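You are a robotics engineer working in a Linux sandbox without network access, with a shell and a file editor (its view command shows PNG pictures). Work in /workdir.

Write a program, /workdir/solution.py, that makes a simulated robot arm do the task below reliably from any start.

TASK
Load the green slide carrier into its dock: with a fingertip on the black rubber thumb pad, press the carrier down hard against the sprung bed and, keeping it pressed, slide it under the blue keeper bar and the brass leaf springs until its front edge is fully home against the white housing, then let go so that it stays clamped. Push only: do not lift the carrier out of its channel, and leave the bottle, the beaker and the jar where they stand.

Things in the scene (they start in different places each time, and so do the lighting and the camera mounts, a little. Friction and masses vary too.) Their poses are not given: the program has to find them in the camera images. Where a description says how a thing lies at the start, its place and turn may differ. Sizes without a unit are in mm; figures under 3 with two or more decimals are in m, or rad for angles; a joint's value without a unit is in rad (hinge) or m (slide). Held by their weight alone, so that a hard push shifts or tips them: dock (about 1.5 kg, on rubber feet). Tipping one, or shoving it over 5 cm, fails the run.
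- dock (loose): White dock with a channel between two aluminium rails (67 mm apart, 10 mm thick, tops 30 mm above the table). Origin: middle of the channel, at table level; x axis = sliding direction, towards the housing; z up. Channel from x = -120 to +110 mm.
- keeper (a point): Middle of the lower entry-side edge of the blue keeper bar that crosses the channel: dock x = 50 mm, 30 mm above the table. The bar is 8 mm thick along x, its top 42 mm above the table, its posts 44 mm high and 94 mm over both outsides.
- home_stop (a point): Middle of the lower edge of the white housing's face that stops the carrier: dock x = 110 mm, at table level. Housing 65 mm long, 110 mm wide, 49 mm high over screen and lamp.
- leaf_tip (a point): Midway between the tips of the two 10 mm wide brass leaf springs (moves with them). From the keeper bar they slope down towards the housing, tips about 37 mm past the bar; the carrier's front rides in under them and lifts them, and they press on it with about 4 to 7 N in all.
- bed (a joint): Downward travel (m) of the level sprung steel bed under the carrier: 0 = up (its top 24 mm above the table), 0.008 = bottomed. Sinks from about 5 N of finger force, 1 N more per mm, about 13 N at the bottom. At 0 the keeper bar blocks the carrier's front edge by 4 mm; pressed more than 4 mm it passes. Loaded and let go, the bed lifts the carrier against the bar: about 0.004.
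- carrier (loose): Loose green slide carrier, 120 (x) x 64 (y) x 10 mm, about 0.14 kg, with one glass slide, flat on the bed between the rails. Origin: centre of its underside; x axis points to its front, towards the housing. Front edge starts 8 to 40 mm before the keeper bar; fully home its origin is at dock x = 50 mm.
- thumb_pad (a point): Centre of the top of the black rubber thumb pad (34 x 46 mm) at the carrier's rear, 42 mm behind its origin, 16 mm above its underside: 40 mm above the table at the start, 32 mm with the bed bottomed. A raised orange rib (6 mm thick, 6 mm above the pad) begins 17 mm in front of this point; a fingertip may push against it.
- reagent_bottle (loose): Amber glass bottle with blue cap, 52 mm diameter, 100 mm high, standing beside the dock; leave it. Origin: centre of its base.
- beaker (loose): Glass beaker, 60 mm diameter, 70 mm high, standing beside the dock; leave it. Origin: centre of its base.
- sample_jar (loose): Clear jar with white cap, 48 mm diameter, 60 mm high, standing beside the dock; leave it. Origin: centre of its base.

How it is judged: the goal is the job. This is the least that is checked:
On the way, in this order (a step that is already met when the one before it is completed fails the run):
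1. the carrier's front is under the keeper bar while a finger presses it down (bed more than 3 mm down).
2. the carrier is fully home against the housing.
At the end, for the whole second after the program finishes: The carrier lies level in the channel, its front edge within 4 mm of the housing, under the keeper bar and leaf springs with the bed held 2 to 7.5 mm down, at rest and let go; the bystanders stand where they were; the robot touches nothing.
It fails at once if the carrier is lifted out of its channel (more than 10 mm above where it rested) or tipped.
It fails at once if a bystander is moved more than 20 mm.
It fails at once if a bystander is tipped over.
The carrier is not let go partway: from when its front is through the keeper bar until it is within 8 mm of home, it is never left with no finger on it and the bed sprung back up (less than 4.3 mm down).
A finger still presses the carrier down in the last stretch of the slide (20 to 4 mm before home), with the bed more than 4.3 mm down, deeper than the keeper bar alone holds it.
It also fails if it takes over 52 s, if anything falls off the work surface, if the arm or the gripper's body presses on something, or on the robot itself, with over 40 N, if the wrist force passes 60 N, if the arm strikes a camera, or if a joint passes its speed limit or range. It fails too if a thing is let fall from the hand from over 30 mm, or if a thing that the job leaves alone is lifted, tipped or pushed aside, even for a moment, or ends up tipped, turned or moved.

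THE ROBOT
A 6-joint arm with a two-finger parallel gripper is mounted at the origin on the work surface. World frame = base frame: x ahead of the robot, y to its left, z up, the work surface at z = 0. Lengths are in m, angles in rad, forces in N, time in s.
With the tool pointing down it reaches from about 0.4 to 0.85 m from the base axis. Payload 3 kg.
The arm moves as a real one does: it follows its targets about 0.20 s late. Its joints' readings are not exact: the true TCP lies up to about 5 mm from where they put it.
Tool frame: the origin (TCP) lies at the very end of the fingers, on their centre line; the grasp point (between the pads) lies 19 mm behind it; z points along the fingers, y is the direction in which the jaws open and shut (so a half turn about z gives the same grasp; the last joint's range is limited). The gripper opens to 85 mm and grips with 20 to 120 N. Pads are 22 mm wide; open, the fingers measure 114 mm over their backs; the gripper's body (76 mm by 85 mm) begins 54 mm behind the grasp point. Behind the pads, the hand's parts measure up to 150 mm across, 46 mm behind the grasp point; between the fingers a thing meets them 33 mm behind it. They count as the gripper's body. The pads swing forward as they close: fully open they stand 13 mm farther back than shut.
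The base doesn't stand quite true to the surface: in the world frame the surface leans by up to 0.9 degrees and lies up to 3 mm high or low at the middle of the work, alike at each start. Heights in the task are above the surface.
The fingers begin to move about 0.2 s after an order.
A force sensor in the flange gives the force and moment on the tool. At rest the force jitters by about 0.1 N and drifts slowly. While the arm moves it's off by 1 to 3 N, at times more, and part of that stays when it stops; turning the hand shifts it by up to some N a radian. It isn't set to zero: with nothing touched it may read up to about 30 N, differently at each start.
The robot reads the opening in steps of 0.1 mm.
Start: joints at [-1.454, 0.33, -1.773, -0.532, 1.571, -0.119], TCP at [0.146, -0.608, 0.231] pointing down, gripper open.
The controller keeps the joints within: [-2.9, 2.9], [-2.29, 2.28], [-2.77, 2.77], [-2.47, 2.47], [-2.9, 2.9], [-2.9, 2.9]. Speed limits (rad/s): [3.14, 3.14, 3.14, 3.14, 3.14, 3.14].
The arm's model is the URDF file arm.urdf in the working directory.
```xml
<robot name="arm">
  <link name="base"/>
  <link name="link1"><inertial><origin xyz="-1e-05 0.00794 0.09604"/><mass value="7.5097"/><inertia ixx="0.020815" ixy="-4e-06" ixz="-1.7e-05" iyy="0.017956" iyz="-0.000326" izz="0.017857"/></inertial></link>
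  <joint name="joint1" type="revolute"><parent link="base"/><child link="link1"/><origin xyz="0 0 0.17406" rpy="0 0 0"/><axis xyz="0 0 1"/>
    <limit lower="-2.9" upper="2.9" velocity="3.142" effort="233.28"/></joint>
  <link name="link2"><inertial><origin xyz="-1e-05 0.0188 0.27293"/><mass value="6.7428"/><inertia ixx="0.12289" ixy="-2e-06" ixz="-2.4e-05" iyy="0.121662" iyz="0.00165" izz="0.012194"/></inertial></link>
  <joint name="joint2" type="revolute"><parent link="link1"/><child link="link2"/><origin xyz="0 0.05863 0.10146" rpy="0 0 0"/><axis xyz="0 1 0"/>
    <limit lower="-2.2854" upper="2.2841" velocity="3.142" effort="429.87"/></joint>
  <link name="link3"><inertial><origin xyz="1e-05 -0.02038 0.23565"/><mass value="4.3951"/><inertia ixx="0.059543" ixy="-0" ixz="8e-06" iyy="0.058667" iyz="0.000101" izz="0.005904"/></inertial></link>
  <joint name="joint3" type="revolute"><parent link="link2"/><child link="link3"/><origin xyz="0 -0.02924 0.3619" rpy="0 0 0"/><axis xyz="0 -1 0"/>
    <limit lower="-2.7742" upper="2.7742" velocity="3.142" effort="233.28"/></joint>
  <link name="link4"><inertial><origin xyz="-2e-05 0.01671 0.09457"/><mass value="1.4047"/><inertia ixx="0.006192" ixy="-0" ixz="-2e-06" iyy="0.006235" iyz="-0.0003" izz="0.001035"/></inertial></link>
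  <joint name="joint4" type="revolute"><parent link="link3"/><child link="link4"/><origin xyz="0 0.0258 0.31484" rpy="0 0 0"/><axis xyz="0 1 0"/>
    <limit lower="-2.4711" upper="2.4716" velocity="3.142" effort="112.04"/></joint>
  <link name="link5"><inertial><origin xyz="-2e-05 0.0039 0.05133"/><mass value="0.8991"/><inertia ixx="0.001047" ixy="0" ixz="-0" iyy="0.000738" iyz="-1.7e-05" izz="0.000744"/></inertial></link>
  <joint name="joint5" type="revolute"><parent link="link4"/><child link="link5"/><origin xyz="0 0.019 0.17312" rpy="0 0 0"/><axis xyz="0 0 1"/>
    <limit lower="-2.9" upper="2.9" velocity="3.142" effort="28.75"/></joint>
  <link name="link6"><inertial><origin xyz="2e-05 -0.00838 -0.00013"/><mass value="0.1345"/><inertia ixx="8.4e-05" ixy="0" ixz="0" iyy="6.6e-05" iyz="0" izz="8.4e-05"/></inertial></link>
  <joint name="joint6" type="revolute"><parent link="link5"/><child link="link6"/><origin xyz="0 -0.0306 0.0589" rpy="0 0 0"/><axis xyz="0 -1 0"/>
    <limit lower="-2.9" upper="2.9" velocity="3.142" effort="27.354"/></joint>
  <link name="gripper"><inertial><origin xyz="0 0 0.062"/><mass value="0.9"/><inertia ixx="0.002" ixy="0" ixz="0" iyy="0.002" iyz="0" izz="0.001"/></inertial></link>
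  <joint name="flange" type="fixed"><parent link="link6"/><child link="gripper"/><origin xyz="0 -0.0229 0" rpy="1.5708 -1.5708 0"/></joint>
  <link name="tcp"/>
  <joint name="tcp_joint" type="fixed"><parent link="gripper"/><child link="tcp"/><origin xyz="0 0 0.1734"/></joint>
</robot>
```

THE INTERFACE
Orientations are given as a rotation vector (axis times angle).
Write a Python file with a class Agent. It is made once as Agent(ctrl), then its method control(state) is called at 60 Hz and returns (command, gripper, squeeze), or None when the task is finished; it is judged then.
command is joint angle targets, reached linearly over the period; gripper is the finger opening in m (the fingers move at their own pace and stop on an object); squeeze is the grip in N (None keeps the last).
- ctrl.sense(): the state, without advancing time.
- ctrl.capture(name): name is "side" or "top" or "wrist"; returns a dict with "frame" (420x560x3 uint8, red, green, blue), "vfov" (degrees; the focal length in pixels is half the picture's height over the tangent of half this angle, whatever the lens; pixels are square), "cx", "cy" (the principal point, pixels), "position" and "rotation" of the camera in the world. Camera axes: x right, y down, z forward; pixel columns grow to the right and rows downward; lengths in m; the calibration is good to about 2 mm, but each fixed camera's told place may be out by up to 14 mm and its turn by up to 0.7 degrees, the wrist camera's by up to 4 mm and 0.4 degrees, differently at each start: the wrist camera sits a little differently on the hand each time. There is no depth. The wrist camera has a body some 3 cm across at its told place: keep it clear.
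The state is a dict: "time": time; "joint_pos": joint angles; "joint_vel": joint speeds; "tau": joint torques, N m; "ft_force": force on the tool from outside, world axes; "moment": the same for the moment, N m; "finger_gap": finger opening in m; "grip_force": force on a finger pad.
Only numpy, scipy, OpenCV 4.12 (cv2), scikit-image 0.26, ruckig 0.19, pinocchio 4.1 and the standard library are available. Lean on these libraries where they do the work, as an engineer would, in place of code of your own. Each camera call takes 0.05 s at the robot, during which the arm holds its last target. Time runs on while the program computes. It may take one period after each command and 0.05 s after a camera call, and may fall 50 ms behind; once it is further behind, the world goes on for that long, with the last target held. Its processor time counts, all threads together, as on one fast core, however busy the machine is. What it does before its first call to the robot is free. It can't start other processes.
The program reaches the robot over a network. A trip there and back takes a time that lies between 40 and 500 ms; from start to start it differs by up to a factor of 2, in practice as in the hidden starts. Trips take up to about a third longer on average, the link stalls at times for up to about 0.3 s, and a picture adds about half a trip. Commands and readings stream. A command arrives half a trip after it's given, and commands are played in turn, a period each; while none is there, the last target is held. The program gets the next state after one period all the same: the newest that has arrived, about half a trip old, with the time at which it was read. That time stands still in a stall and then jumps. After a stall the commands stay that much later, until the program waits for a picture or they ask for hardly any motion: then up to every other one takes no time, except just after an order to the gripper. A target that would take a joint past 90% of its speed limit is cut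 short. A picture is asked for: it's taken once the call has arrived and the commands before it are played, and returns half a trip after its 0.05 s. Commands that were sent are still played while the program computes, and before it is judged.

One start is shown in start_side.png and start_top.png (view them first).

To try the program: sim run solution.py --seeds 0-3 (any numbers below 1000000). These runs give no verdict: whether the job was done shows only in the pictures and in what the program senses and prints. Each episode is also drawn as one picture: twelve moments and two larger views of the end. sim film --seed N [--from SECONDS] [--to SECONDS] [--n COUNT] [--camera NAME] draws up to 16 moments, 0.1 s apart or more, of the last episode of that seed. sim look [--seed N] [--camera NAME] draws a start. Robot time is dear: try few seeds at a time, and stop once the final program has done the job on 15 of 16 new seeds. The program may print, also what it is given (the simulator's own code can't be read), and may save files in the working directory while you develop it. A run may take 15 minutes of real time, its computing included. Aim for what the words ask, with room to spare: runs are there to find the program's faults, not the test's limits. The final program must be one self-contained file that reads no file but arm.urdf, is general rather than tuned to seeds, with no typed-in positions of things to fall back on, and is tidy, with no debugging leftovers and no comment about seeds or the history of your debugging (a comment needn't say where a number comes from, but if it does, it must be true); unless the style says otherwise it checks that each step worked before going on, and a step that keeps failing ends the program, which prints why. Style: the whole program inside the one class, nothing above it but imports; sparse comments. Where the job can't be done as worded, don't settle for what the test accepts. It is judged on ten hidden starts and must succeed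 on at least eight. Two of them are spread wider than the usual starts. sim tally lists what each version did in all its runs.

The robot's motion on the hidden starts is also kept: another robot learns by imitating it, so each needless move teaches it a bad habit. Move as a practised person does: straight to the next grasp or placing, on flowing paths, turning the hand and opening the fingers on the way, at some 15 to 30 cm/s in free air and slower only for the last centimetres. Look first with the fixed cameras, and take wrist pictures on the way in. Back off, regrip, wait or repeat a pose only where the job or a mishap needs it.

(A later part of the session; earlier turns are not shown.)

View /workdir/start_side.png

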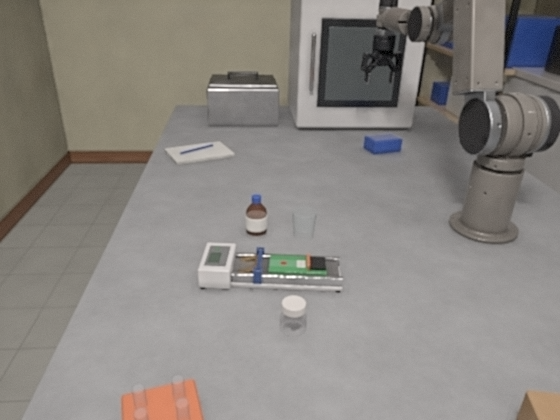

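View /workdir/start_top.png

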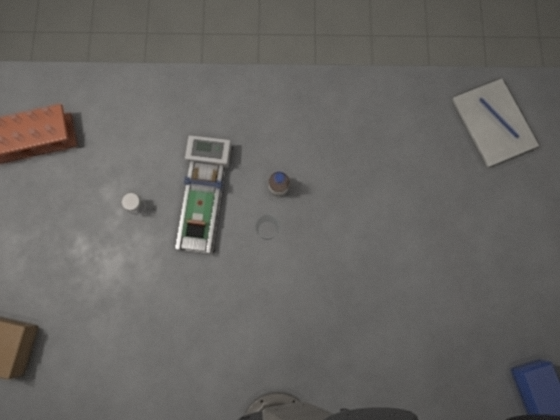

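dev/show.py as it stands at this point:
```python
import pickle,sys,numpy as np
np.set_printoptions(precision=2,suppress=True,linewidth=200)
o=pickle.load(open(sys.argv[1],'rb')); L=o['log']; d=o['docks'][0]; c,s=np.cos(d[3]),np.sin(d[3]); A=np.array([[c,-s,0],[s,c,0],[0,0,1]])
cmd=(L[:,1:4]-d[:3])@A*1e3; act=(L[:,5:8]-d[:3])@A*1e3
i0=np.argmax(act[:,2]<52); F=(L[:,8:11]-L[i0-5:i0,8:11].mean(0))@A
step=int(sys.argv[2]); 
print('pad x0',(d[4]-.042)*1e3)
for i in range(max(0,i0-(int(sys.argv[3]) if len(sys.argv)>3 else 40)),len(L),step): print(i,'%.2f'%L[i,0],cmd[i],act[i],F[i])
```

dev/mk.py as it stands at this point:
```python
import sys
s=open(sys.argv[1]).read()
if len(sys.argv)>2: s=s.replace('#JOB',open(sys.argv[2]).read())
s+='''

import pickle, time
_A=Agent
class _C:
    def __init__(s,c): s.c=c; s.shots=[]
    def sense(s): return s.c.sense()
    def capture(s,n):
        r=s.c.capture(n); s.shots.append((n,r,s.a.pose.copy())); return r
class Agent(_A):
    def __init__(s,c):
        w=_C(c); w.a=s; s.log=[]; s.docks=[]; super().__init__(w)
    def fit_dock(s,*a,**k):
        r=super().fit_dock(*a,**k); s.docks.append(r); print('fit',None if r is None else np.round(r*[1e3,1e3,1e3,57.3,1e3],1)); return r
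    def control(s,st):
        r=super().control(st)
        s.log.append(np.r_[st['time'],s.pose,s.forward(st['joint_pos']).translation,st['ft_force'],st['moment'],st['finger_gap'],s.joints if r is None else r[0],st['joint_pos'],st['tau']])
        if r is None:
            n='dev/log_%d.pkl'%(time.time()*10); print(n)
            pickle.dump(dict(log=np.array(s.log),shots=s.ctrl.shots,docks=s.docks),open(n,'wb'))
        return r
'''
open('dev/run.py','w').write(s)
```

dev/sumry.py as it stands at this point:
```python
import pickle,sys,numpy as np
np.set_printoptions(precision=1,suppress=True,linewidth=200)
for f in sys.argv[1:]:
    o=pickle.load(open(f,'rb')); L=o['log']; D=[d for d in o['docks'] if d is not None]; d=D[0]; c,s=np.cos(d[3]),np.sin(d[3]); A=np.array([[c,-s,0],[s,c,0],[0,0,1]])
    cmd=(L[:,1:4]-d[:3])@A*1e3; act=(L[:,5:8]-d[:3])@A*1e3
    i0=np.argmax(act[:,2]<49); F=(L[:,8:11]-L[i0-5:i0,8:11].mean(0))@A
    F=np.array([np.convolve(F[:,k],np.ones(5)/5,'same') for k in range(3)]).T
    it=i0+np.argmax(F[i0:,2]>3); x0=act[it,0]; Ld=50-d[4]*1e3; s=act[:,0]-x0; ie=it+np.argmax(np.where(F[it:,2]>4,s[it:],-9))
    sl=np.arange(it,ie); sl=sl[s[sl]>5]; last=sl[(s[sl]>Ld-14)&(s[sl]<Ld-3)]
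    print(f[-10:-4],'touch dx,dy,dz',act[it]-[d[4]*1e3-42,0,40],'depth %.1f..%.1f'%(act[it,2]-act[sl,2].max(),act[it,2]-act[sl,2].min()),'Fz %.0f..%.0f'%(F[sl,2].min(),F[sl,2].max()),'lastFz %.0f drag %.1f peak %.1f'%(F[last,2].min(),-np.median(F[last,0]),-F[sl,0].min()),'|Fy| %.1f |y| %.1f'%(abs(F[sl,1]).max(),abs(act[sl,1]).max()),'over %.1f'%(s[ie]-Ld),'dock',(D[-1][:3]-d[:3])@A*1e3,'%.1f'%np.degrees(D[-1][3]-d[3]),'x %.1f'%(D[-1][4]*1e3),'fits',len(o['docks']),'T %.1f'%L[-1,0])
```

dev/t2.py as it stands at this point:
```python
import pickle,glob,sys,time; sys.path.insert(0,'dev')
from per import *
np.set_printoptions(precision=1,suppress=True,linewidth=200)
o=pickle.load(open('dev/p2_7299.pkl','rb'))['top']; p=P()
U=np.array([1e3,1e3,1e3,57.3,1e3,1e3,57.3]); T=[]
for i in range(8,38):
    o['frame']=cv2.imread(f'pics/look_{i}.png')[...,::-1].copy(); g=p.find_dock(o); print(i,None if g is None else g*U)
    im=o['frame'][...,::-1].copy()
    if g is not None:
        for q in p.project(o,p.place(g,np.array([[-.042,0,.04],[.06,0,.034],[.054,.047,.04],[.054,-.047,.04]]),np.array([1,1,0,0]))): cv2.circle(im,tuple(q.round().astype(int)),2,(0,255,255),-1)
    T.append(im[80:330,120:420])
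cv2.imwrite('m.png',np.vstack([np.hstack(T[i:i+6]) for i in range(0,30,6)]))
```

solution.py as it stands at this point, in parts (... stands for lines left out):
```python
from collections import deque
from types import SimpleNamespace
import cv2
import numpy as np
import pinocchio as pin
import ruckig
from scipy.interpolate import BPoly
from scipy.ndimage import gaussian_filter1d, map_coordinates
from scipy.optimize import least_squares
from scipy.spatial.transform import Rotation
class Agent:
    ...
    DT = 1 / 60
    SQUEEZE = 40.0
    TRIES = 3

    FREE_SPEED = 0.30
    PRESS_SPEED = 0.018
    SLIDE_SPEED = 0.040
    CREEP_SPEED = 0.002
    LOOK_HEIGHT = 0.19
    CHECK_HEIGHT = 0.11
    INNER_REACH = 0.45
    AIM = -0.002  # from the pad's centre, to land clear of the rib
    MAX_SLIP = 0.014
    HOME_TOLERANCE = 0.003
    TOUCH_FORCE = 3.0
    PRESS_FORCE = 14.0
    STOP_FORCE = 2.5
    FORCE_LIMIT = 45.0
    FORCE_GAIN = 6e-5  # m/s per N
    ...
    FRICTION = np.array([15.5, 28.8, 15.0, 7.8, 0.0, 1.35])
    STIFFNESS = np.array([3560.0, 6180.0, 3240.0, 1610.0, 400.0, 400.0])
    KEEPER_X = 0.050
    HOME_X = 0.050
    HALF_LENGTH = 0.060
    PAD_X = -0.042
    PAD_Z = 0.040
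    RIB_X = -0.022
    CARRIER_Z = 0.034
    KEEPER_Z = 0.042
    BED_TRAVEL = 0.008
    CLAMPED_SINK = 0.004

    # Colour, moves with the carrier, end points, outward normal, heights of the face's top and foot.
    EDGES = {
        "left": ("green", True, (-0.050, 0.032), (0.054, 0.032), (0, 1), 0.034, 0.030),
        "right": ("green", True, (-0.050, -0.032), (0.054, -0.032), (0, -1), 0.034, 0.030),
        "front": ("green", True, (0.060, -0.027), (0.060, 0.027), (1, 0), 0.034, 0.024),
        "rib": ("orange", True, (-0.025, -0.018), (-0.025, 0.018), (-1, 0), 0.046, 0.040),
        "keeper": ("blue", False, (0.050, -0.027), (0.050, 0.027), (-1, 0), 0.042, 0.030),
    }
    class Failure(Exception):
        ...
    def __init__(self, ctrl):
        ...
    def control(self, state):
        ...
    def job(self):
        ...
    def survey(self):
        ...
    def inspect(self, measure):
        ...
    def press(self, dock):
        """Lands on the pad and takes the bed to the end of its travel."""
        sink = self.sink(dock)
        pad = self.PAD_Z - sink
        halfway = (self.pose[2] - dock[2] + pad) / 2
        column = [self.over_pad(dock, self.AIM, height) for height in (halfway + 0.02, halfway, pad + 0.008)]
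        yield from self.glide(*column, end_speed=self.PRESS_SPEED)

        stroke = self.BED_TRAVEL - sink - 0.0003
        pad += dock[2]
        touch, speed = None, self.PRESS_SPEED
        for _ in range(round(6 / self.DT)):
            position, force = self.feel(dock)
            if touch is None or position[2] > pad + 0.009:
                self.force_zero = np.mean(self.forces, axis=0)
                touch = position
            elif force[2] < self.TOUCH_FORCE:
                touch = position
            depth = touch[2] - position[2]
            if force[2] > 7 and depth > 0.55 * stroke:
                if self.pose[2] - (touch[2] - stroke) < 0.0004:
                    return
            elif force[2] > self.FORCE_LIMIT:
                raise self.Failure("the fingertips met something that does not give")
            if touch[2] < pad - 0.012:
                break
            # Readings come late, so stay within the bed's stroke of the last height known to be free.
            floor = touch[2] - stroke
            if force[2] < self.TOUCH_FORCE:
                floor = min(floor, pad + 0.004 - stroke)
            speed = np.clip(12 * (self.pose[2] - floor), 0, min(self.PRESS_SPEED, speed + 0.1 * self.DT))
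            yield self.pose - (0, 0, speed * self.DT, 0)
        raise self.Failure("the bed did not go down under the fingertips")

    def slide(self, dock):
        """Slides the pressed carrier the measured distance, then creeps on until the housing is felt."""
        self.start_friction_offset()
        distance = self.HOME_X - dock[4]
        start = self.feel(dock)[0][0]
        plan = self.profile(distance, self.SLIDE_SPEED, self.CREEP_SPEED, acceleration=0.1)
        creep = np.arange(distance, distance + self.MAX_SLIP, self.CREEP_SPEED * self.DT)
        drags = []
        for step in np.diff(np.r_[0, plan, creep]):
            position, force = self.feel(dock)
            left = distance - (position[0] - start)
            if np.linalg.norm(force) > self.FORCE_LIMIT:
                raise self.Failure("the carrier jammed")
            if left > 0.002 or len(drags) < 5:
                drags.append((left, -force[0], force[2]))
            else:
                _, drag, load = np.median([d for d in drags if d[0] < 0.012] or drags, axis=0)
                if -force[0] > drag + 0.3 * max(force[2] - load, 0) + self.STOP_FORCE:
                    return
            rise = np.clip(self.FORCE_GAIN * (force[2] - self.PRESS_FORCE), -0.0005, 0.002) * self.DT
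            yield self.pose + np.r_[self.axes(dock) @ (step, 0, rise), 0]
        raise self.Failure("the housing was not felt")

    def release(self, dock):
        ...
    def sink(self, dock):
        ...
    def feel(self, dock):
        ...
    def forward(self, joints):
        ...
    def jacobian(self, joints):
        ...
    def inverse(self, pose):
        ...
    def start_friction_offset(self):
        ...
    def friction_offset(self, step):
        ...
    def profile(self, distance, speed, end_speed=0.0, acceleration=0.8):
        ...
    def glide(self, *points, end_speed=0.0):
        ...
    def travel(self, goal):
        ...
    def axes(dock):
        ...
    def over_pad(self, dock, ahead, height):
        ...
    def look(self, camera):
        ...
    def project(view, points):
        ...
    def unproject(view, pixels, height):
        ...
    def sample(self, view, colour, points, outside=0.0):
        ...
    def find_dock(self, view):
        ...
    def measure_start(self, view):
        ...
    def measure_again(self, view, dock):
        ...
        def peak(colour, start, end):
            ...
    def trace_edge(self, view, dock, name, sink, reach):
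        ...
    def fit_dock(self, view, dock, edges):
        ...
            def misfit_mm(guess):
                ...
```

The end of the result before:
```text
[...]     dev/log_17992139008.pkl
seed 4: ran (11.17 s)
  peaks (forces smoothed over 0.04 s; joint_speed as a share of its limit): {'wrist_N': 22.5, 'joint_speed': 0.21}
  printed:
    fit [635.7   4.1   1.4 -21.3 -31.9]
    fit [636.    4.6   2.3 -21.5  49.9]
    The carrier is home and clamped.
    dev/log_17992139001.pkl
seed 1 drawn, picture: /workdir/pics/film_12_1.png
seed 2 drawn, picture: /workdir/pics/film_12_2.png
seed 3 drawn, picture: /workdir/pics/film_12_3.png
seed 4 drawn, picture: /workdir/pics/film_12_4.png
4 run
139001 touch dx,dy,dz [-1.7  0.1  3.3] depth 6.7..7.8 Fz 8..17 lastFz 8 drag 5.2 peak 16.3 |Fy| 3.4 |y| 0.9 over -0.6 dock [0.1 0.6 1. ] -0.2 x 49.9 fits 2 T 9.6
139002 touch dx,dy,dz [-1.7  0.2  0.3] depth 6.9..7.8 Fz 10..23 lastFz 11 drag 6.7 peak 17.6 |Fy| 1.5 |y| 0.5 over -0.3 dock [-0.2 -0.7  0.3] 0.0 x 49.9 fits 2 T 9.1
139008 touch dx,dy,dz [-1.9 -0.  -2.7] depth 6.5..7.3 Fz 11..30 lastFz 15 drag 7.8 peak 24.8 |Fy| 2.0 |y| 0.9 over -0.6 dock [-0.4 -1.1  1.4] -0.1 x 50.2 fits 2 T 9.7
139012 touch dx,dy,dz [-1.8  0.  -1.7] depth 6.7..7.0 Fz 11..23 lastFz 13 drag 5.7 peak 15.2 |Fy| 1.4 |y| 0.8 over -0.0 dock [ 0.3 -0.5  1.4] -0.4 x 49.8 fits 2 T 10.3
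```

```bash
cd /workdir; python dev/show.py dev/log_17992139008.pkl 6; python dev/show.py dev/log_17992139001.pkl 6
```

View /workdir/pics/film_12_3.png

```text
pad x0 -90.38462689866289
193 3.50 [-91.83  -0.2   92.07] [-73.21  -4.84 158.38] [-0.08 -0.67  0.04]
199 3.60 [-92.33  -0.02  70.73] [-78.67  -1.76 136.9 ] [-0.53  0.39  0.31]
205 3.69 [-92.38  -0.    56.93] [-82.39  -0.39 115.03] [-0.1   0.67 -0.03]
211 3.80 [-92.38  -0.    50.47] [-85.     0.52  90.59] [ 0.43  1.18 -0.86]
217 3.90 [-92.38   0.    48.  ] [-86.46   1.09  72.78] [ 0.19 -0.03 -0.68]
223 3.99 [-92.38   0.    46.2 ] [-87.32   1.49  61.78] [ 0.75 -0.46 -0.65]
229 4.10 [-92.38   0.    44.4 ] [-87.85   1.77  54.35] [-0.11  0.21  0.58]
235 4.20 [-92.38   0.    42.6 ] [-89.03   1.61  50.12] [0.66 0.46 0.11]
241 4.30 [-92.38   0.    40.8 ] [-90.28   1.08  47.09] [0.14 0.35 0.27]
247 4.40 [-92.38   0.    39.  ] [-91.12   0.58  44.69] [-0.35 -0.11  0.49]
253 4.50 [-92.38   0.    37.2 ] [-91.66   0.24  42.59] [-0.43  0.08  0.43]
259 4.60 [-92.38   0.    35.4 ] [-91.97   0.06  40.62] [ 0.35 -0.06  0.62]
265 4.69 [-92.38   0.    33.6 ] [-92.14  -0.01  38.93] [0.03 0.56 0.03]
271 4.80 [-92.38   0.    31.8 ] [-92.21  -0.06  37.06] [-1.95  1.75  5.8 ]
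277 4.90 [-92.38   0.    30.47] [-92.17  -0.1   35.47] [-1.49  1.46  7.4 ]
283 4.99 [-92.38   0.    30.09] [-92.18  -0.08  33.92] [-0.71  1.29  8.29]
289 5.10 [-92.38   0.    30.01] [-92.2   -0.06  32.32] [ 2.54  0.57 10.54]
295 5.20 [-92.18   0.    29.99] [-92.21  -0.05  31.4 ] [ 3.    1.04 10.63]
301 5.30 [-91.31   0.    29.97] [-92.23  -0.04  30.92] [ 3.72  1.16 11.22]
307 5.40 [-89.45   0.    29.96] [-92.43   0.07  30.49] [ 3.65 -0.84 11.96]
313 5.49 [-86.61   0.    29.94] [-92.24  -0.07  30.52] [-3.14  1.36 11.14]
319 5.60 [-82.96   0.    29.93] [-90.8  -0.6  30.7] [-3.48  0.01 11.38]
325 5.70 [-78.98   0.    29.91] [-88.7   -0.53  30.53] [-3.81  0.56 12.16]
331 5.80 [-74.98   0.    29.91] [-85.79  -0.48  30.41] [-3.69 -0.27 11.76]
337 5.90 [-70.98   0.    29.89] [-82.3   -0.46  30.34] [-4.71  0.55 11.63]
343 6.00 [-66.98   0.    29.88] [-78.49  -0.46  30.35] [-4.76  0.62 11.78]
349 6.10 [-62.98   0.    29.87] [-74.52  -0.49  30.43] [-3.88  0.05 11.9 ]
355 6.20 [-58.98   0.    29.86] [-70.46  -0.54  30.61] [-4.08 -0.6  12.08]
361 6.30 [-54.98   0.    29.85] [-66.45  -0.55  30.61] [-3.76 -0.45 12.49]
367 6.40 [-50.98   0.    29.84] [-62.58  -0.49  30.36] [-4.21  0.4  12.  ]
373 6.50 [-46.98   0.    29.83] [-58.6   -0.49  30.29] [-4.34  0.55 12.55]
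379 6.60 [-42.98   0.    29.82] [-54.6   -0.48  30.27] [-3.94  0.46 13.33]
385 6.70 [-38.98   0.    29.82] [-50.6   -0.49  30.25] [-4.38  0.33 12.68]
391 6.80 [-34.98   0.    29.81] [-46.59  -0.5   30.25] [-4.78 -0.19 12.05]
397 6.90 [-30.98   0.    29.8 ] [-42.58  -0.5   30.25] [-4.33  0.23 12.22]
403 7.00 [-26.98  -0.    29.79] [-38.58  -0.51  30.25] [-4.35 -0.31 13.4 ]
409 7.10 [-22.98  -0.    29.78] [-34.57  -0.52  30.25] [-4.45 -0.34 12.48]
415 7.20 [-18.98  -0.    29.77] [-30.56  -0.52  30.25] [-3.85  0.17 13.04]
421 7.30 [-14.98  -0.    29.77] [-26.55  -0.53  30.25] [-4.85  0.23 12.1 ]
427 7.32 [-10.98  -0.    29.76] [-25.88  -0.53  30.26] [-5.06  0.29 12.3 ]
433 7.50 [-6.98 -0.   29.74] [-19.18  -0.46  30.05] [-5.3  -0.47 10.4 ]
439 7.60 [-3.02 -0.   29.73] [-16.37  -0.46  30.03] [-7.22 -0.3  13.88]
445 7.70 [ 0.53 -0.   29.73] [-13.    -0.5   30.07] [-7.43 -0.05 14.2 ]
451 7.80 [ 3.23 -0.   29.74] [-9.32 -0.69 30.11] [-6.99 -0.68 13.64]
457 7.89 [ 4.93 -0.   29.74] [-5.75 -0.7  30.14] [-7.51 -0.13 14.47]
463 8.00 [ 5.72 -0.   29.75] [-1.81 -0.72 30.18] [-7.75  0.37 14.6 ]
469 8.10 [ 6.   -0.   29.76] [ 1.19 -0.73 30.21] [-7.11 -0.13 14.65]
475 8.20 [ 6.17 -0.   29.76] [ 3.36 -0.73 30.23] [-7.17 -0.45 14.38]
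481 8.30 [ 6.37 -0.   29.76] [ 4.7  -0.73 30.25] [-7.09 -0.01 15.19]
487 8.40 [ 6.5  -0.   29.77] [ 5.14 -0.77 30.15] [-16.38   0.32  22.98]
493 8.49 [ 6.5 -0.  30.2] [ 5.24 -0.8  30.08] [-22.35   1.25  27.29]
499 8.60 [ 6.5  -0.   32.43] [ 5.34 -0.86 30.06] [-21.4    2.43  27.94]
505 8.70 [ 6.5  -0.   37.54] [ 5.5  -0.85 30.09] [-19.27   1.03  27.01]
511 8.80 [ 6.5  -0.   45.64] [ 5.34 -0.75 30.26] [-7.93 -2.43 12.99]
517 8.90 [ 6.5  -0.   56.54] [ 5.23 -0.66 32.22] [-2.57 -2.59  3.78]
523 9.00 [ 6.5  -0.   69.04] [ 5.15 -0.56 36.33] [ 0.73 -0.39 -1.43]
529 9.10 [ 6.5  -0.   81.64] [ 5.17 -0.57 43.72] [ 0.8   0.17 -0.98]
535 9.20 [ 6.5  -0.   92.83] [ 5.08 -0.52 53.67] [-0.25  0.04 -0.89]
541 9.30 [  6.5   -0.   101.33] [ 4.17 -0.09 64.3 ] [-0.24  0.53 -0.12]
547 9.40 [  6.5   -0.   106.83] [ 2.99  0.48 74.99] [ 0.09 -0.11 -0.6 ]
553 9.50 [  6.5   -0.   109.41] [ 3.11  0.42 85.69] [ 0.72 -0.69  0.43]
559 9.59 [  6.5   -0.   109.99] [ 3.13  0.41 93.65] [-0.87  0.25 -0.48]
pad x0 -73.93506548756245
238 4.23 [-75.93  -0.    60.65] [-70.23  -0.76 135.47] [ 0.19 -0.63 -0.98]
244 4.34 [-75.93  -0.    51.98] [-71.54  -0.32 127.18] [-0.09 -0.58  0.04]
250 4.44 [-75.94  -0.    48.63] [-72.43   0.18 111.44] [ 0.13 -1.11 -0.13]
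256 4.53 [-75.94  -0.    46.8 ] [-73.08   0.43  93.29] [-0.24  0.13 -1.09]
262 4.64 [-75.94  -0.    45.  ] [-73.7    0.5   73.94] [-0.16 -0.82 -0.92]
268 4.74 [-75.94  -0.    43.2 ] [-74.14   0.46  61.49] [ 0.29 -0.09  0.11]
274 4.83 [-75.94  -0.    41.4 ] [-74.54   0.38  54.62] [-0.09  0.11  0.27]
280 4.94 [-75.94  -0.    39.6 ] [-75.08   0.25  49.86] [-0.78 -0.45 -0.29]
286 5.03 [-75.94  -0.    37.8 ] [-75.38   0.17  47.22] [-0.5   0.07 -0.49]
292 5.14 [-75.94  -0.    36.69] [-75.6    0.11  44.75] [-0.71  0.09 -0.8 ]
298 5.23 [-75.94  -0.    36.32] [-75.63   0.12  43.03] [-1.51 -1.1   4.97]
304 5.34 [-75.94  -0.    35.98] [-75.49   0.16  41.26] [-2.42 -0.86  6.78]
310 5.43 [-75.94  -0.    35.89] [-75.48   0.17  39.71] [-3.7   0.86  8.52]
316 5.54 [-75.93   0.    35.86] [-75.48   0.18  38.3 ] [-3.    0.04  9.41]
322 5.62 [-75.7    0.    35.84] [-75.47   0.18  37.63] [-3.47  0.74  9.99]
328 5.74 [-74.78  -0.    35.82] [-75.47   0.19  37.02] [-3.31  0.61 10.81]
334 5.84 [-72.88  -0.    35.8 ] [-75.5    0.17  36.71] [-1.63  1.43 10.94]
340 5.94 [-69.98  -0.    35.78] [-75.58   0.15  36.48] [ 1.46  2.17 11.55]
346 6.03 [-66.3   -0.    35.77] [-75.12   0.27  36.43] [-3.77 -0.65 10.48]
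352 6.13 [-62.31  -0.    35.75] [-73.54   0.75  36.63] [-4.18 -1.18 10.48]
358 6.23 [-58.31  -0.    35.73] [-71.33   0.9   36.57] [-3.93 -0.8  11.5 ]
364 6.34 [-54.31  -0.    35.72] [-67.89   0.78  36.56] [-4.17 -1.38 11.01]
370 6.44 [-50.31  -0.    35.7 ] [-64.25   0.73  36.55] [-4.67 -0.5  10.81]
376 6.54 [-46.31  -0.    35.68] [-60.39   0.71  36.55] [-4.14 -0.64 11.23]
382 6.63 [-42.31  -0.    35.67] [-56.77   0.7   36.54] [-3.87 -1.51 11.13]
388 6.72 [-38.31  -0.    35.65] [-53.12   0.7   36.55] [-3.98 -0.43 10.87]
394 6.84 [-34.31  -0.    35.63] [-48.45   0.7   36.54] [-3.64 -0.19 11.09]
400 6.93 [-30.31  -0.    35.62] [-44.78   0.7   36.54] [-3.79 -0.19 11.47]
406 7.04 [-26.31  -0.    35.6 ] [-40.44   0.71  36.53] [-4.71 -0.69 11.51]
412 7.14 [-22.31  -0.    35.59] [-36.44   0.71  36.53] [-3.72 -0.47 10.97]
418 7.24 [-18.31  -0.    35.57] [-32.43   0.72  36.53] [-4.39 -0.57 11.53]
424 7.34 [-14.31  -0.    35.55] [-28.43   0.72  36.53] [-4.48  0.18 11.28]
430 7.44 [-10.31  -0.    35.54] [-24.42   0.73  36.53] [-4.68 -1.13 10.82]
436 7.53 [-6.31 -0.   35.51] [-21.19   0.68  36.09] [-6.41 -0.29  8.22]
442 7.63 [-2.39 -0.   35.48] [-17.35   0.69  35.9 ] [-6.52 -0.84  7.94]
448 7.73 [ 1.05 -0.   35.45] [-13.36   0.69  35.88] [-6.12 -0.33  8.29]
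454 7.84 [ 3.59  0.   35.42] [-9.14  0.7  35.76] [-5.44  0.07  7.97]
460 7.93 [ 5.12  0.   35.38] [-5.39  0.7  35.87] [-6.41  0.57  8.44]
466 8.03 [ 5.79 -0.   35.35] [-1.75  0.68 35.85] [-5.8   0.35  8.06]
472 8.13 [ 6.   -0.   35.31] [ 1.26  0.67 35.83] [-5.38 -0.34  7.45]
478 8.23 [ 6.2  -0.   35.28] [ 3.44  0.66 35.81] [-5.2   0.28  8.24]
484 8.34 [ 6.4  -0.   35.25] [ 4.85  0.66 35.79] [-6.4  -0.48  8.39]
490 8.43 [ 6.47 -0.   35.27] [ 5.08  0.69 35.5 ] [-15.74  -1.95  15.32]
496 8.53 [ 6.47 -0.   36.11] [ 5.38  0.76 35.49] [-15.36  -2.86  15.22]
502 8.63 [ 6.47 -0.   39.18] [ 5.64  0.82 35.5 ] [-15.04  -3.79  14.83]
508 8.73 [ 6.47 -0.   45.23] [ 5.68  0.83 35.5 ] [-13.83  -3.5   14.62]
514 8.84 [ 6.47 -0.   54.26] [ 5.55  0.78 35.59] [-5.4  -2.07  8.18]
520 8.93 [ 6.47 -0.   65.6 ] [ 5.44  0.74 37.36] [-1.61 -1.44  3.48]
526 9.04 [ 6.47 -0.   77.81] [ 5.22  0.67 41.86] [-0.66 -1.35 -0.89]
532 9.14 [ 6.47 -0.   89.38] [ 5.27  0.69 49.51] [ 0.63 -0.64 -0.07]
538 9.23 [ 6.47 -0.   98.83] [ 5.1   0.64 58.7 ] [ 0.61 -0.69 -0.75]
544 9.33 [  6.47  -0.   105.33] [ 4.32  0.44 69.53] [-0.05  0.07 -0.32]
550 9.44 [  6.47  -0.   108.84] [ 4.57  0.51 82.1 ] [ 0.61 -0.18  0.08]
556 9.53 [  6.47  -0.   109.93] [ 5.3   0.7  91.97] [-0.33 -0.39  0.03]
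```

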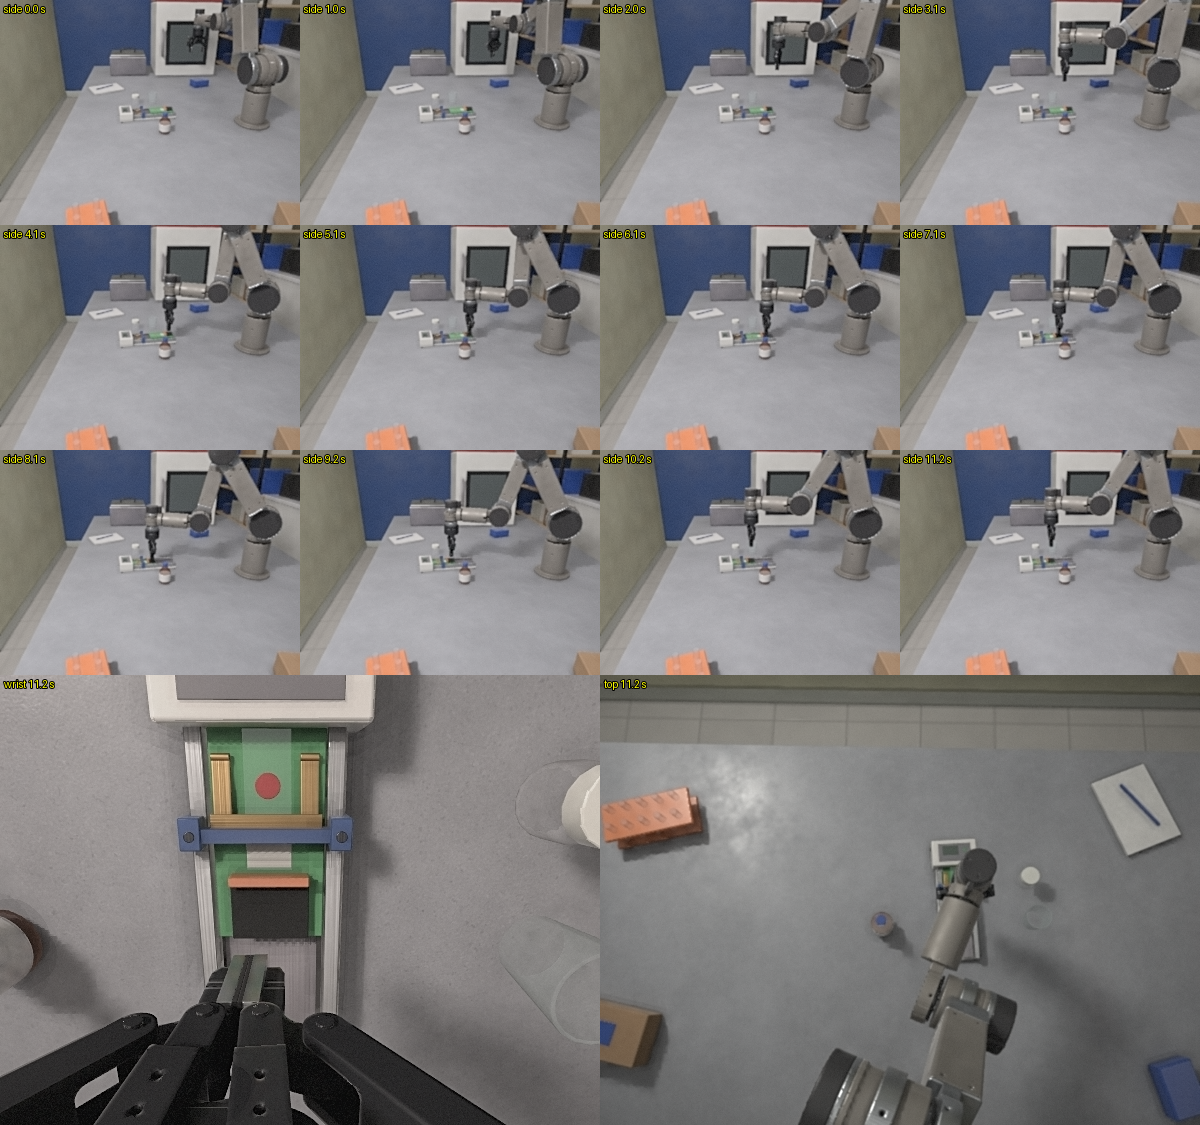

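```bash
cd /workdir; python - <<'E'
s=open('solution.py').read()
a=s.index('        plan = self.profile(distance, self.SLIDE'); b=s.index('        raise self.Failure("the housing was not felt")')
s=s[:a]+'''        brisk = self.profile(distance - 0.001, self.SLIDE_SPEED, self.CREEP_SPEED, acceleration=0.1)
        creep = np.arange(brisk[-1], distance + self.MAX_SLIP, self.CREEP_SPEED * self.DT)[1:]
        path = np.r_[0, brisk, creep]
        # Easing off the bed's hard stop at the very end keeps the hand from wedging against the housing.
        ease = np.interp(path, (distance - 0.005, distance - 0.001), (0, 0.0005))
        sliding = deque([self.feel(dock)[1]], maxlen=15)
        for step, rise in zip(np.diff(path), np.diff(ease)):
            position, force = self.feel(dock)
            if np.linalg.norm(force) > self.FORCE_LIMIT:
                raise self.Failure("the carrier jammed")
            if position[0] - start < distance - 0.004:
                sliding.append(force)
                rise += np.clip(self.FORCE_GAIN * (force[2] - self.PRESS_FORCE), -0.0005, 0.002) * self.DT
            else:
                extra = force - np.median(sliding, axis=0)
                if -extra[0] - self.BED_FRICTION * extra[2] > self.STOP_FORCE:
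                    return
            yield self.pose + np.r_[self.axes(dock) @ (step, 0, rise), 0]
'''+s[b:]
s=s.replace('CREEP_SPEED = 0.002','CREEP_SPEED = 0.0015').replace('self.BED_TRAVEL - sink - 0.0003','self.BED_TRAVEL - sink')
s=s.replace('    CLAMPED_SINK = 0.004\n','    CLAMPED_SINK = 0.004\n    BED_FRICTION = 0.3\n')
open('solution.py','w').write(s)
E
rm dev/log_*; python dev/mk.py solution.py; sim run dev/run.py --seeds 3,5,6,7,8,9 | grep -v drawn; python dev/sumry.py dev/log_*
for s in $(seq 40 109); do sim look --seed $s --camera top; done | tail -1
cat > dev/t2.py <<'E'
import pickle,glob,sys,cv2,numpy as np; sys.path.insert(0,'.')
from solution import Agent
np.set_printoptions(precision=1,suppress=True,linewidth=200)
o=pickle.load(open('dev/p2_7299.pkl','rb'))['top']; p=Agent.__new__(Agent)
class C:
    def capture(s,n): return o
p.ctrl=C(); T=[]; G=[]
for i in range(8,108):
    o['frame']=cv2.imread(f'pics/look_{i}.png')[...,::-1].copy(); v=p.look('top'); g=p.find_dock(v)
    if g is None: print(i,None); continue
    G.append(g*[1e3,1e3,1e3,57.3,1e3]); im=o['frame'][...,::-1].copy()
    P=p.project(v,g[:3]+np.array([[g[4]-.042,0,.04],[g[4]+.06,0,.034],[.054,.047,.04],[.054,-.047,.04]])@p.axes(g).T)
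    for q in P: cv2.circle(im,tuple(q.round().astype(int)),2,(0,255,255),-1)
    x,y=P[1].astype(int); T.append(im[y-70:y+70,x-70:x+70])
print(len(G),np.min(G,0),np.max(G,0))
T+= [T[0]*0]*(104-len(T)); cv2.imwrite('m.png',np.vstack([np.hstack(T[i:i+13]) for i in range(0,104,13)]))
E
python dev/t2.py
```

View /workdir/m.png

```text
seed 3: ran (11.51 s)
  peaks (forces smoothed over 0.04 s; joint_speed as a share of its limit): {'wrist_N': 25.27, 'joint_speed': 0.42}
  printed:
    fit [ 502.9 -117.5    3.6    4.4  -48.4]
    fit [ 502.2 -118.4    4.9    4.2   50.2]
    The carrier is home and clamped.
    dev/log_17992139586.pkl
seed 5: ran (11.99 s)
  peaks (forces smoothed over 0.04 s; joint_speed as a share of its limit): {'wrist_N': 24.74, 'joint_speed': 0.42}
  printed:
    fit [505.9  86.    3.4 -11.1 -49.6]
    fit [505.4  86.8   5.2 -11.1  50.1]
    The carrier is home and clamped.
    dev/log_17992139592.pkl
seed 6: ran (11.46 s, 0.06 s of it while the program computed)
  peaks (forces smoothed over 0.04 s; joint_speed as a share of its limit): {'wrist_N': 19.72, 'joint_speed': 0.36}
  printed:
    fit [519.9 -44.7   5.5  -6.2 -19.2]
    fit [520.2 -44.6   7.5  -6.2  50.1]
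    The carrier is home and clamped.
    dev/log_17992139589.pkl
seed 7: ran (11.94 s)
  peaks (forces smoothed over 0.04 s; joint_speed as a share of its limit): {'wrist_N': 18.77, 'joint_speed': 0.28}
  printed:
    fit [607.9 105.6   6.9 -13.8 -41.5]
    fit [607.9 106.2   9.1 -14.   50.3]
    The carrier is home and clamped.
    dev/log_17992139594.pkl
seed 8: ran (11.77 s)
  peaks (forces smoothed over 0.04 s; joint_speed as a share of its limit): {'wrist_N': 26.61, 'joint_speed': 0.37}
  printed:
    fit [521.7  21.9   4.6  14.9 -23. ]
    fit [521.8  21.2   6.1  14.7  49.8]
    The carrier is home and clamped.
    dev/log_17992139686.pkl
seed 9: ran (11.83 s)
  peaks (forces smoothed over 0.04 s; joint_speed as a share of its limit): {'wrist_N': 24.05, 'joint_speed': 0.35}
  printed:
    fit [531.6 -91.6   4.2  14.5 -27.5]
    fit [531.2 -92.4   5.3  14.5  50.3]
    The carrier is home and clamped.
    dev/log_17992139690.pkl
6 run
139586 touch dx,dy,dz [-1.9 -0.  -2.7] depth 6.9..7.4 Fz 11..19 lastFz 13 drag 8.3 peak 14.8 |Fy| 1.1 |y| 0.8 over -1.1 dock [-0.7 -0.9  1.3] -0.2 x 50.2 fits 2 T 10.0
139589 touch dx,dy,dz [-1.8 -0.1 -3.1] depth 7.2..7.6 Fz 9..14 lastFz 9 drag 4.3 peak 11.0 |Fy| 0.9 |y| 0.2 over -0.5 dock [0.3 0.2 2. ] -0.0 x 50.1 fits 2 T 9.9
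139592 touch dx,dy,dz [-1.5  0.2  0.1] depth 6.4..7.0 Fz 10..19 lastFz 12 drag 5.1 peak 12.7 |Fy| 1.1 |y| 0.7 over -1.2 dock [-0.7  0.7  1.8] 0.0 x 50.1 fits 2 T 10.5
139594 touch dx,dy,dz [-1.8  0.1 -1.5] depth 6.9..7.4 Fz 8..13 lastFz 8 drag 4.2 peak 11.1 |Fy| 1.2 |y| 0.8 over -1.0 dock [-0.2  0.6  2.2] -0.2 x 50.3 fits 2 T 10.5
139686 touch dx,dy,dz [-1.8  0.1 -1.7] depth 6.9..7.3 Fz 11..20 lastFz 13 drag 6.7 peak 13.7 |Fy| 0.9 |y| 0.6 over -0.6 dock [-0.1 -0.7  1.5] -0.2 x 49.8 fits 2 T 10.3
139690 touch dx,dy,dz [-1.8 -0.1 -2.7] depth 6.9..7.2 Fz 10..17 lastFz 11 drag 7.0 peak 14.0 |Fy| 1.6 |y| 0.9 over 0.0 dock [-0.5 -0.7  1.2] -0.0 x 50.3 fits 2 T 10.4
picture: /workdir/pics/look_107.png
100 [ 451.  -240.     0.   -31.4  -47. ] [620.3 246.4   0.   24.6 -12. ]
```

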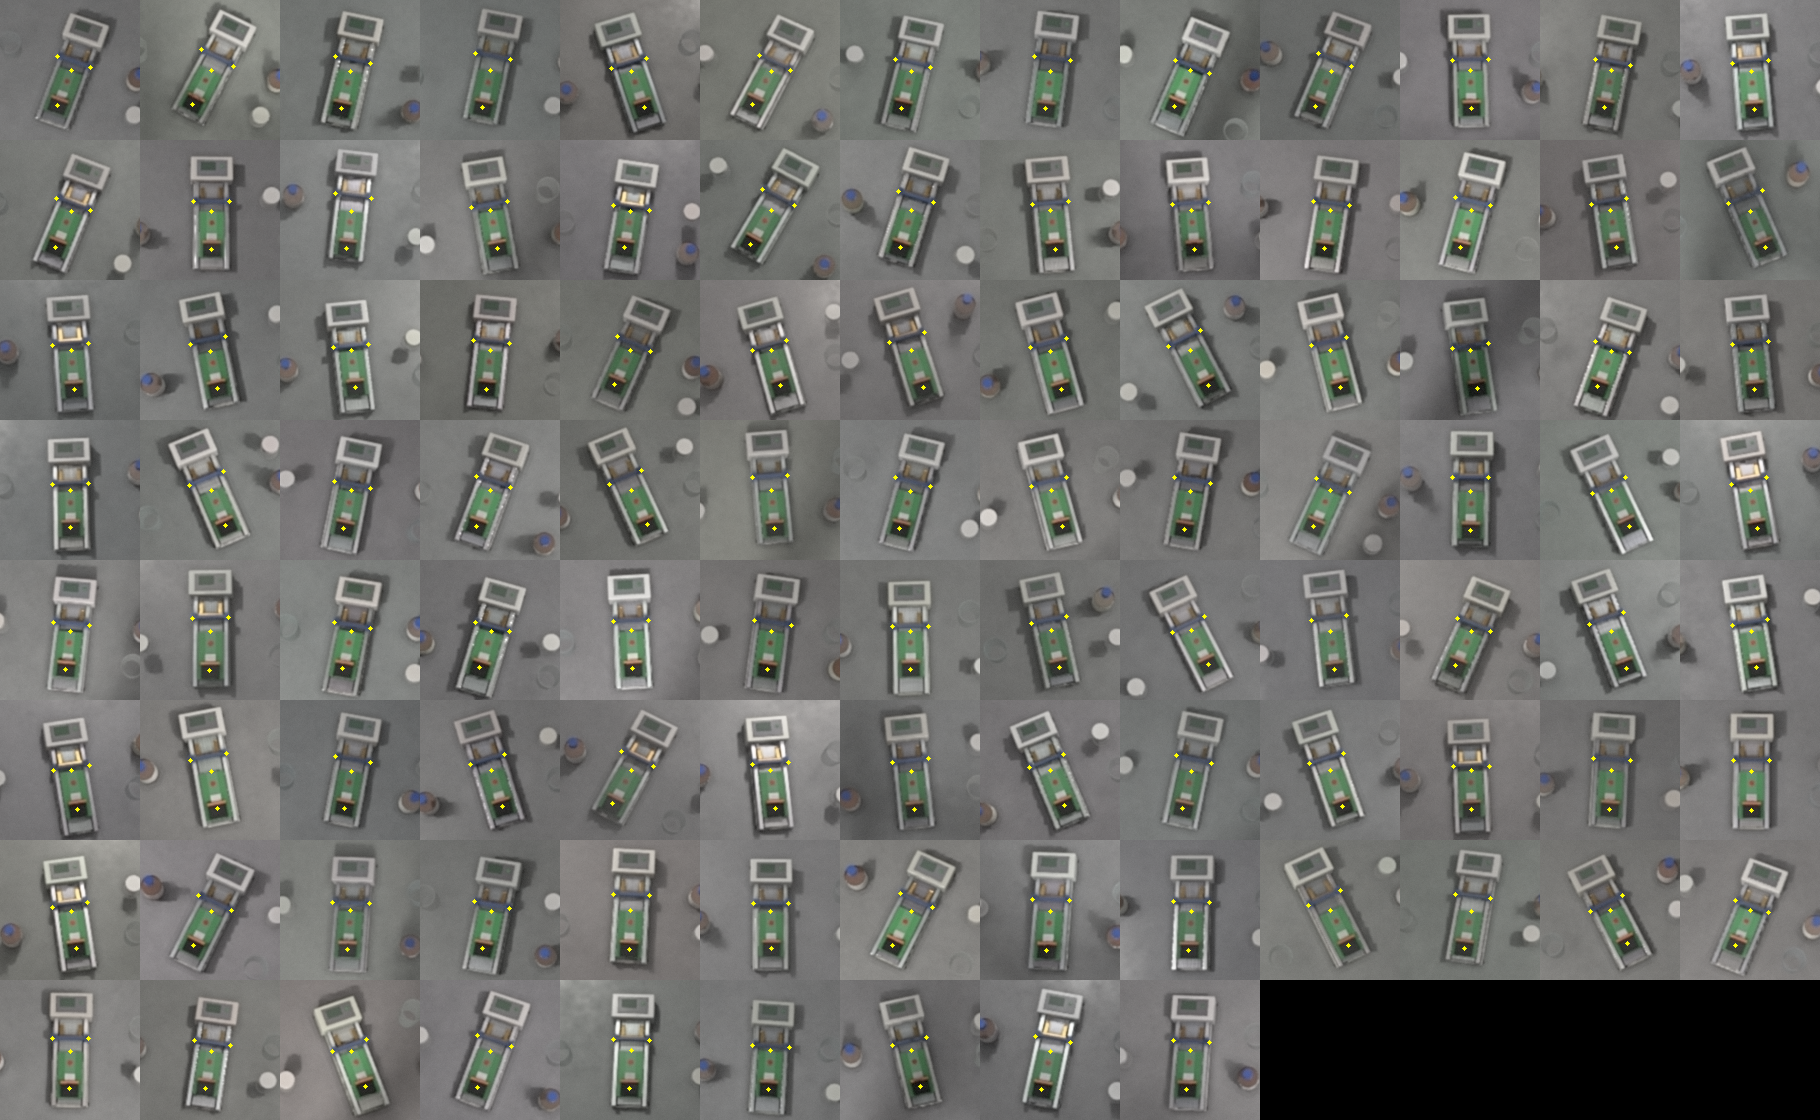

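```bash
cd /workdir; rm dev/log_*; sim run dev/run.py --seeds 46,80,27 | grep -v drawn; python dev/sumry.py dev/log_*; mkdir -p dev/old; mv dev/log_* dev/old
cp dev/run.py dev/retry.py; cat >> dev/retry.py <<'E'
    n=0
    def slide(s,dock):
        s.n+=1
        for p in super().slide(dock):
            if s.n==1 and ((p[:3]-dock[:3])@s.axes(dock))[0]>0.0: return
            yield p
E
sim run dev/retry.py --seeds 5; python dev/show.py dev/log_* 10 | tail -45
python - <<'E'
import numpy as np
from solution import Agent
class C:
    def sense(s): return dict(joint_pos=np.array([-1.454,.33,-1.773,-.532,1.571,-.119]))
bad=0;vm=0;rm=9;qm=np.zeros(6)
for x in (.42,.5,.72):
  for y in (-.33,0,.33):
    for yaw in (-.9,0,.9):
        a=Agent(C()); d=np.array([x,y,0,yaw,-.05]); e=d.copy(); e[4]=.05
        try:
            for g in (lambda:a.travel(a.over_pad(d,.025,.19)),lambda:a.glide(a.over_pad(d,0,.1),a.over_pad(d,0,.032)),lambda:a.glide(a.over_pad(e,0,.032))):
                for p in g():
                    a.pose=p; q=a.inverse(p); vm=max(vm,abs(q-a.joints).max()*60); a.joints=q; qm=np.maximum(qm,abs(q)); rm=min(rm,np.hypot(*p[:2]))
        except a.Failure as f: print(x,y,yaw,f,p)
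print(vm,rm,qm)
E
```

```text
seed 46: ran (11.09 s)
  peaks (forces smoothed over 0.04 s; joint_speed as a share of its limit): {'wrist_N': 23.35, 'joint_speed': 0.32}
  printed:
    fit [ 517.4 -193.3    0.9    6.6  -21. ]
    fit [ 516.8 -194.2    1.2    6.3   49.8]
    The carrier is home and clamped.
    dev/log_17992141019.pkl
seed 80: ran (11.11 s)
  peaks (forces smoothed over 0.04 s; joint_speed as a share of its limit): {'wrist_N': 20.15, 'joint_speed': 0.28}
  printed:
    fit [ 566.4 -231.6    1.6    5.1  -32.4]
    fit [ 565.9 -232.7    2.1    4.9   50. ]
    The carrier is home and clamped.
    dev/log_17992141016.pkl
seed 27: ran (11.74 s)
  peaks (forces smoothed over 0.04 s; joint_speed as a share of its limit): {'wrist_N': 18.35, 'joint_speed': 0.32}
  printed:
    fit [574.1  10.6   2.3  -8.8 -20.4]
    fit [574.5  11.4   4.5  -8.8  50.3]
    The carrier is home and clamped.
    dev/log_17992141023.pkl
3 run
141016 touch dx,dy,dz [-1.8 -0.1 -1.4] depth 6.9..7.3 Fz 10..14 lastFz 10 drag 5.2 peak 11.6 |Fy| 1.0 |y| 1.1 over -0.8 dock [-0.6 -1.1  0.5] -0.2 x 50.0 fits 2 T 9.6
141019 touch dx,dy,dz [-1.8 -0.1 -0.6] depth 7.2..7.5 Fz 10..17 lastFz 11 drag 7.2 peak 14.2 |Fy| 1.1 |y| 0.9 over -0.6 dock [-0.7 -0.8  0.3] -0.3 x 49.8 fits 2 T 9.6
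141023 touch dx,dy,dz [-1.8  0.   1.4] depth 7.1..7.5 Fz 8..14 lastFz 10 drag 4.9 peak 11.3 |Fy| 1.2 |y| 0.9 over 0.1 dock [0.3 0.8 2.2] 0.1 x 50.3 fits 2 T 10.2
seed 5: ran (16.32 s)
  peaks (forces smoothed over 0.04 s; joint_speed as a share of its limit): {'wrist_N': 19.58, 'joint_speed': 0.42}
  printed:
    fit [505.9  86.    3.4 -11.1 -49.6]
    fit [505.2  86.5   4.5 -10.8  43.1]
    fit [505.3  86.7   4.8 -11.   50. ]
    The carrier is home and clamped.
    dev/log_17992141148.pkl
seed 5 drawn, picture: /workdir/pics/film_22_5.png
1 run
416 7.26 [-42.41  -0.    32.46] [-55.24   0.55  33.16] [-3.01 -1.27 13.02]
426 7.42 [-35.74  -0.    32.44] [-48.56   0.56  33.14] [-3.12 -0.65 13.36]
436 7.60 [-29.07  -0.    32.43] [-41.55   0.57  33.14] [-3.1  -0.52 12.43]
446 7.77 [-22.41  -0.    32.41] [-34.87   0.58  33.14] [-2.62  0.02 13.35]
456 7.93 [-15.74  -0.    32.39] [-28.19   0.58  33.15] [-2.93 -0.24 12.94]
466 8.09 [-9.07 -0.   32.38] [-21.85   0.59  33.15] [-2.75  0.15 13.87]
476 8.26 [-2.54 -0.   32.38] [-15.28   0.64  33.14] [-5.97  0.51 16.08]
486 8.43 [-0.27 -0.   32.55] [-8.26  0.69 33.19] [-5.2  -0.28 16.3 ]
496 8.60 [-0.27 -0.   36.42] [-2.56  0.63 33.39] [-3.8   0.3   9.76]
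506 8.77 [-0.27 -0.   48.25] [-1.71  0.39 33.36] [2.73 1.84 8.58]
516 8.93 [-0.27 -0.   67.23] [-2.18  0.22 37.94] [ 0.22 -0.36  0.13]
526 9.10 [-0.27 -0.   87.53] [-2.68  0.1  50.34] [-0.57 -0.5   0.02]
536 9.27 [ -0.27  -0.   102.46] [-3.39 -0.06 67.94] [0.66 0.17 0.76]
546 9.43 [ -0.27  -0.   109.16] [-3.13  0.01 86.16] [-0.16  0.07 -0.22]
556 9.60 [ -0.27   0.   110.  ] [-2.76  0.09 99.38] [ 0.88 -0.74  0.83]
566 9.93 [ -0.54   0.07 106.48] [ -0.97   0.48 108.98] [ 0.75  0.05 -0.09]
576 10.09 [-1.38  0.3  87.37] [ -0.81   0.51 109.35] [ 0.83 -0.2  -0.53]
586 10.27 [-1.65  0.37 61.85] [  2.7    1.29 104.29] [ 0.52 -0.39  0.75]
596 10.43 [-1.67  0.37 47.53] [ 2.9   1.33 83.63] [-0.45  0.68  0.27]
606 10.59 [-1.67  0.37 43.87] [ 2.71  1.29 63.82] [ 0.31 -0.42  0.06]
616 10.76 [-1.67  0.37 40.87] [ 1.41  1.01 51.68] [0.6  0.26 1.01]
626 10.93 [-1.67  0.37 37.96] [-0.37  0.61 44.75] [ 0.31 -0.29  0.61]
636 11.09 [-1.67  0.37 37.16] [-1.09  0.45 40.81] [0.83 0.12 0.35]
646 11.27 [-1.67  0.37 35.72] [-1.45  0.38 38.18] [ 0.79 -0.27  0.57]
656 11.43 [-1.67  0.37 33.84] [-1.44  0.38 37.14] [-1.63  0.14  4.47]
666 11.60 [-1.67  0.37 33.39] [-1.45  0.39 35.35] [-1.75  1.09  7.09]
676 11.77 [-1.58  0.37 33.32] [-1.44  0.4  34.22] [-2.61  0.84  8.67]
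686 11.93 [-0.18  0.38 33.27] [-1.47  0.39 33.78] [-0.72  0.97  9.12]
696 12.09 [ 2.41  0.39 33.48] [-1.45  0.39 33.49] [-3.16 -0.05  9.68]
706 12.27 [ 4.01  0.39 33.63] [ 0.61  0.84 33.62] [-3.62 -0.73  9.75]
716 12.42 [ 4.34  0.39 33.63] [ 2.72  0.58 33.77] [-3.28 -0.13  9.  ]
726 12.60 [ 4.59  0.39 33.63] [ 4.02  0.51 33.85] [-3.8  -0.47  9.1 ]
736 12.77 [ 4.84  0.39 33.63] [ 4.49  0.5  33.87] [-4.24 -0.85  9.39]
746 12.93 [ 5.09  0.4  33.63] [ 4.77  0.5  33.87] [-3.88 -0.25  9.44]
756 13.09 [ 5.34  0.4  33.63] [ 5.03  0.5  33.87] [-3.9  -0.23  8.9 ]
766 13.27 [ 5.59  0.4  33.63] [ 5.3   0.5  33.87] [-3.88 -0.7   8.57]
776 13.43 [ 5.84  0.4  33.63] [ 5.46  0.5  33.83] [-4.59 -0.77  8.66]
786 13.60 [ 6.02  0.4  33.64] [ 5.53  0.52 33.7 ] [-6.63 -0.49  9.38]
796 13.76 [ 6.02  0.4  35.7 ] [ 5.59  0.54 33.61] [-7.66 -0.68  9.73]
806 13.93 [ 6.02  0.4  44.98] [ 5.45  0.5  33.54] [-0.22  1.26  8.21]
816 14.10 [ 6.02  0.4  62.19] [ 5.42  0.47 38.03] [-0.41  0.77 -0.29]
826 14.27 [ 6.02  0.4  82.79] [ 5.42  0.47 49.7 ] [ 0.97  0.08 -0.66]
836 14.43 [ 6.02  0.4  99.9 ] [ 4.16  0.2  66.4 ] [ 0.87 -0.16 -0.78]
846 14.60 [  6.02   0.4  109.07] [ 2.74 -0.11 83.92] [ 0.79 -0.21 -0.24]
856 14.76 [  6.02   0.4  111.06] [ 2.91 -0.07 97.65] [ 0.66 -0.54  1.04]
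0.42 0 -0.9 the dock lies out of the arm's reach [ 0.36574458  0.06837042  0.09523214 -0.9       ]
0.42 0 0 the dock lies out of the arm's reach [0.34189136 0.         0.14560184 0.        ]
0.42 0 0.9 the dock lies out of the arm's reach [ 0.36574458 -0.06837042  0.09523214  0.9       ]
2.272787239887162 0.34280732417693227 [1.45392419 1.05953031 2.74058911 1.69628605 1.57079742 1.87410255]
```

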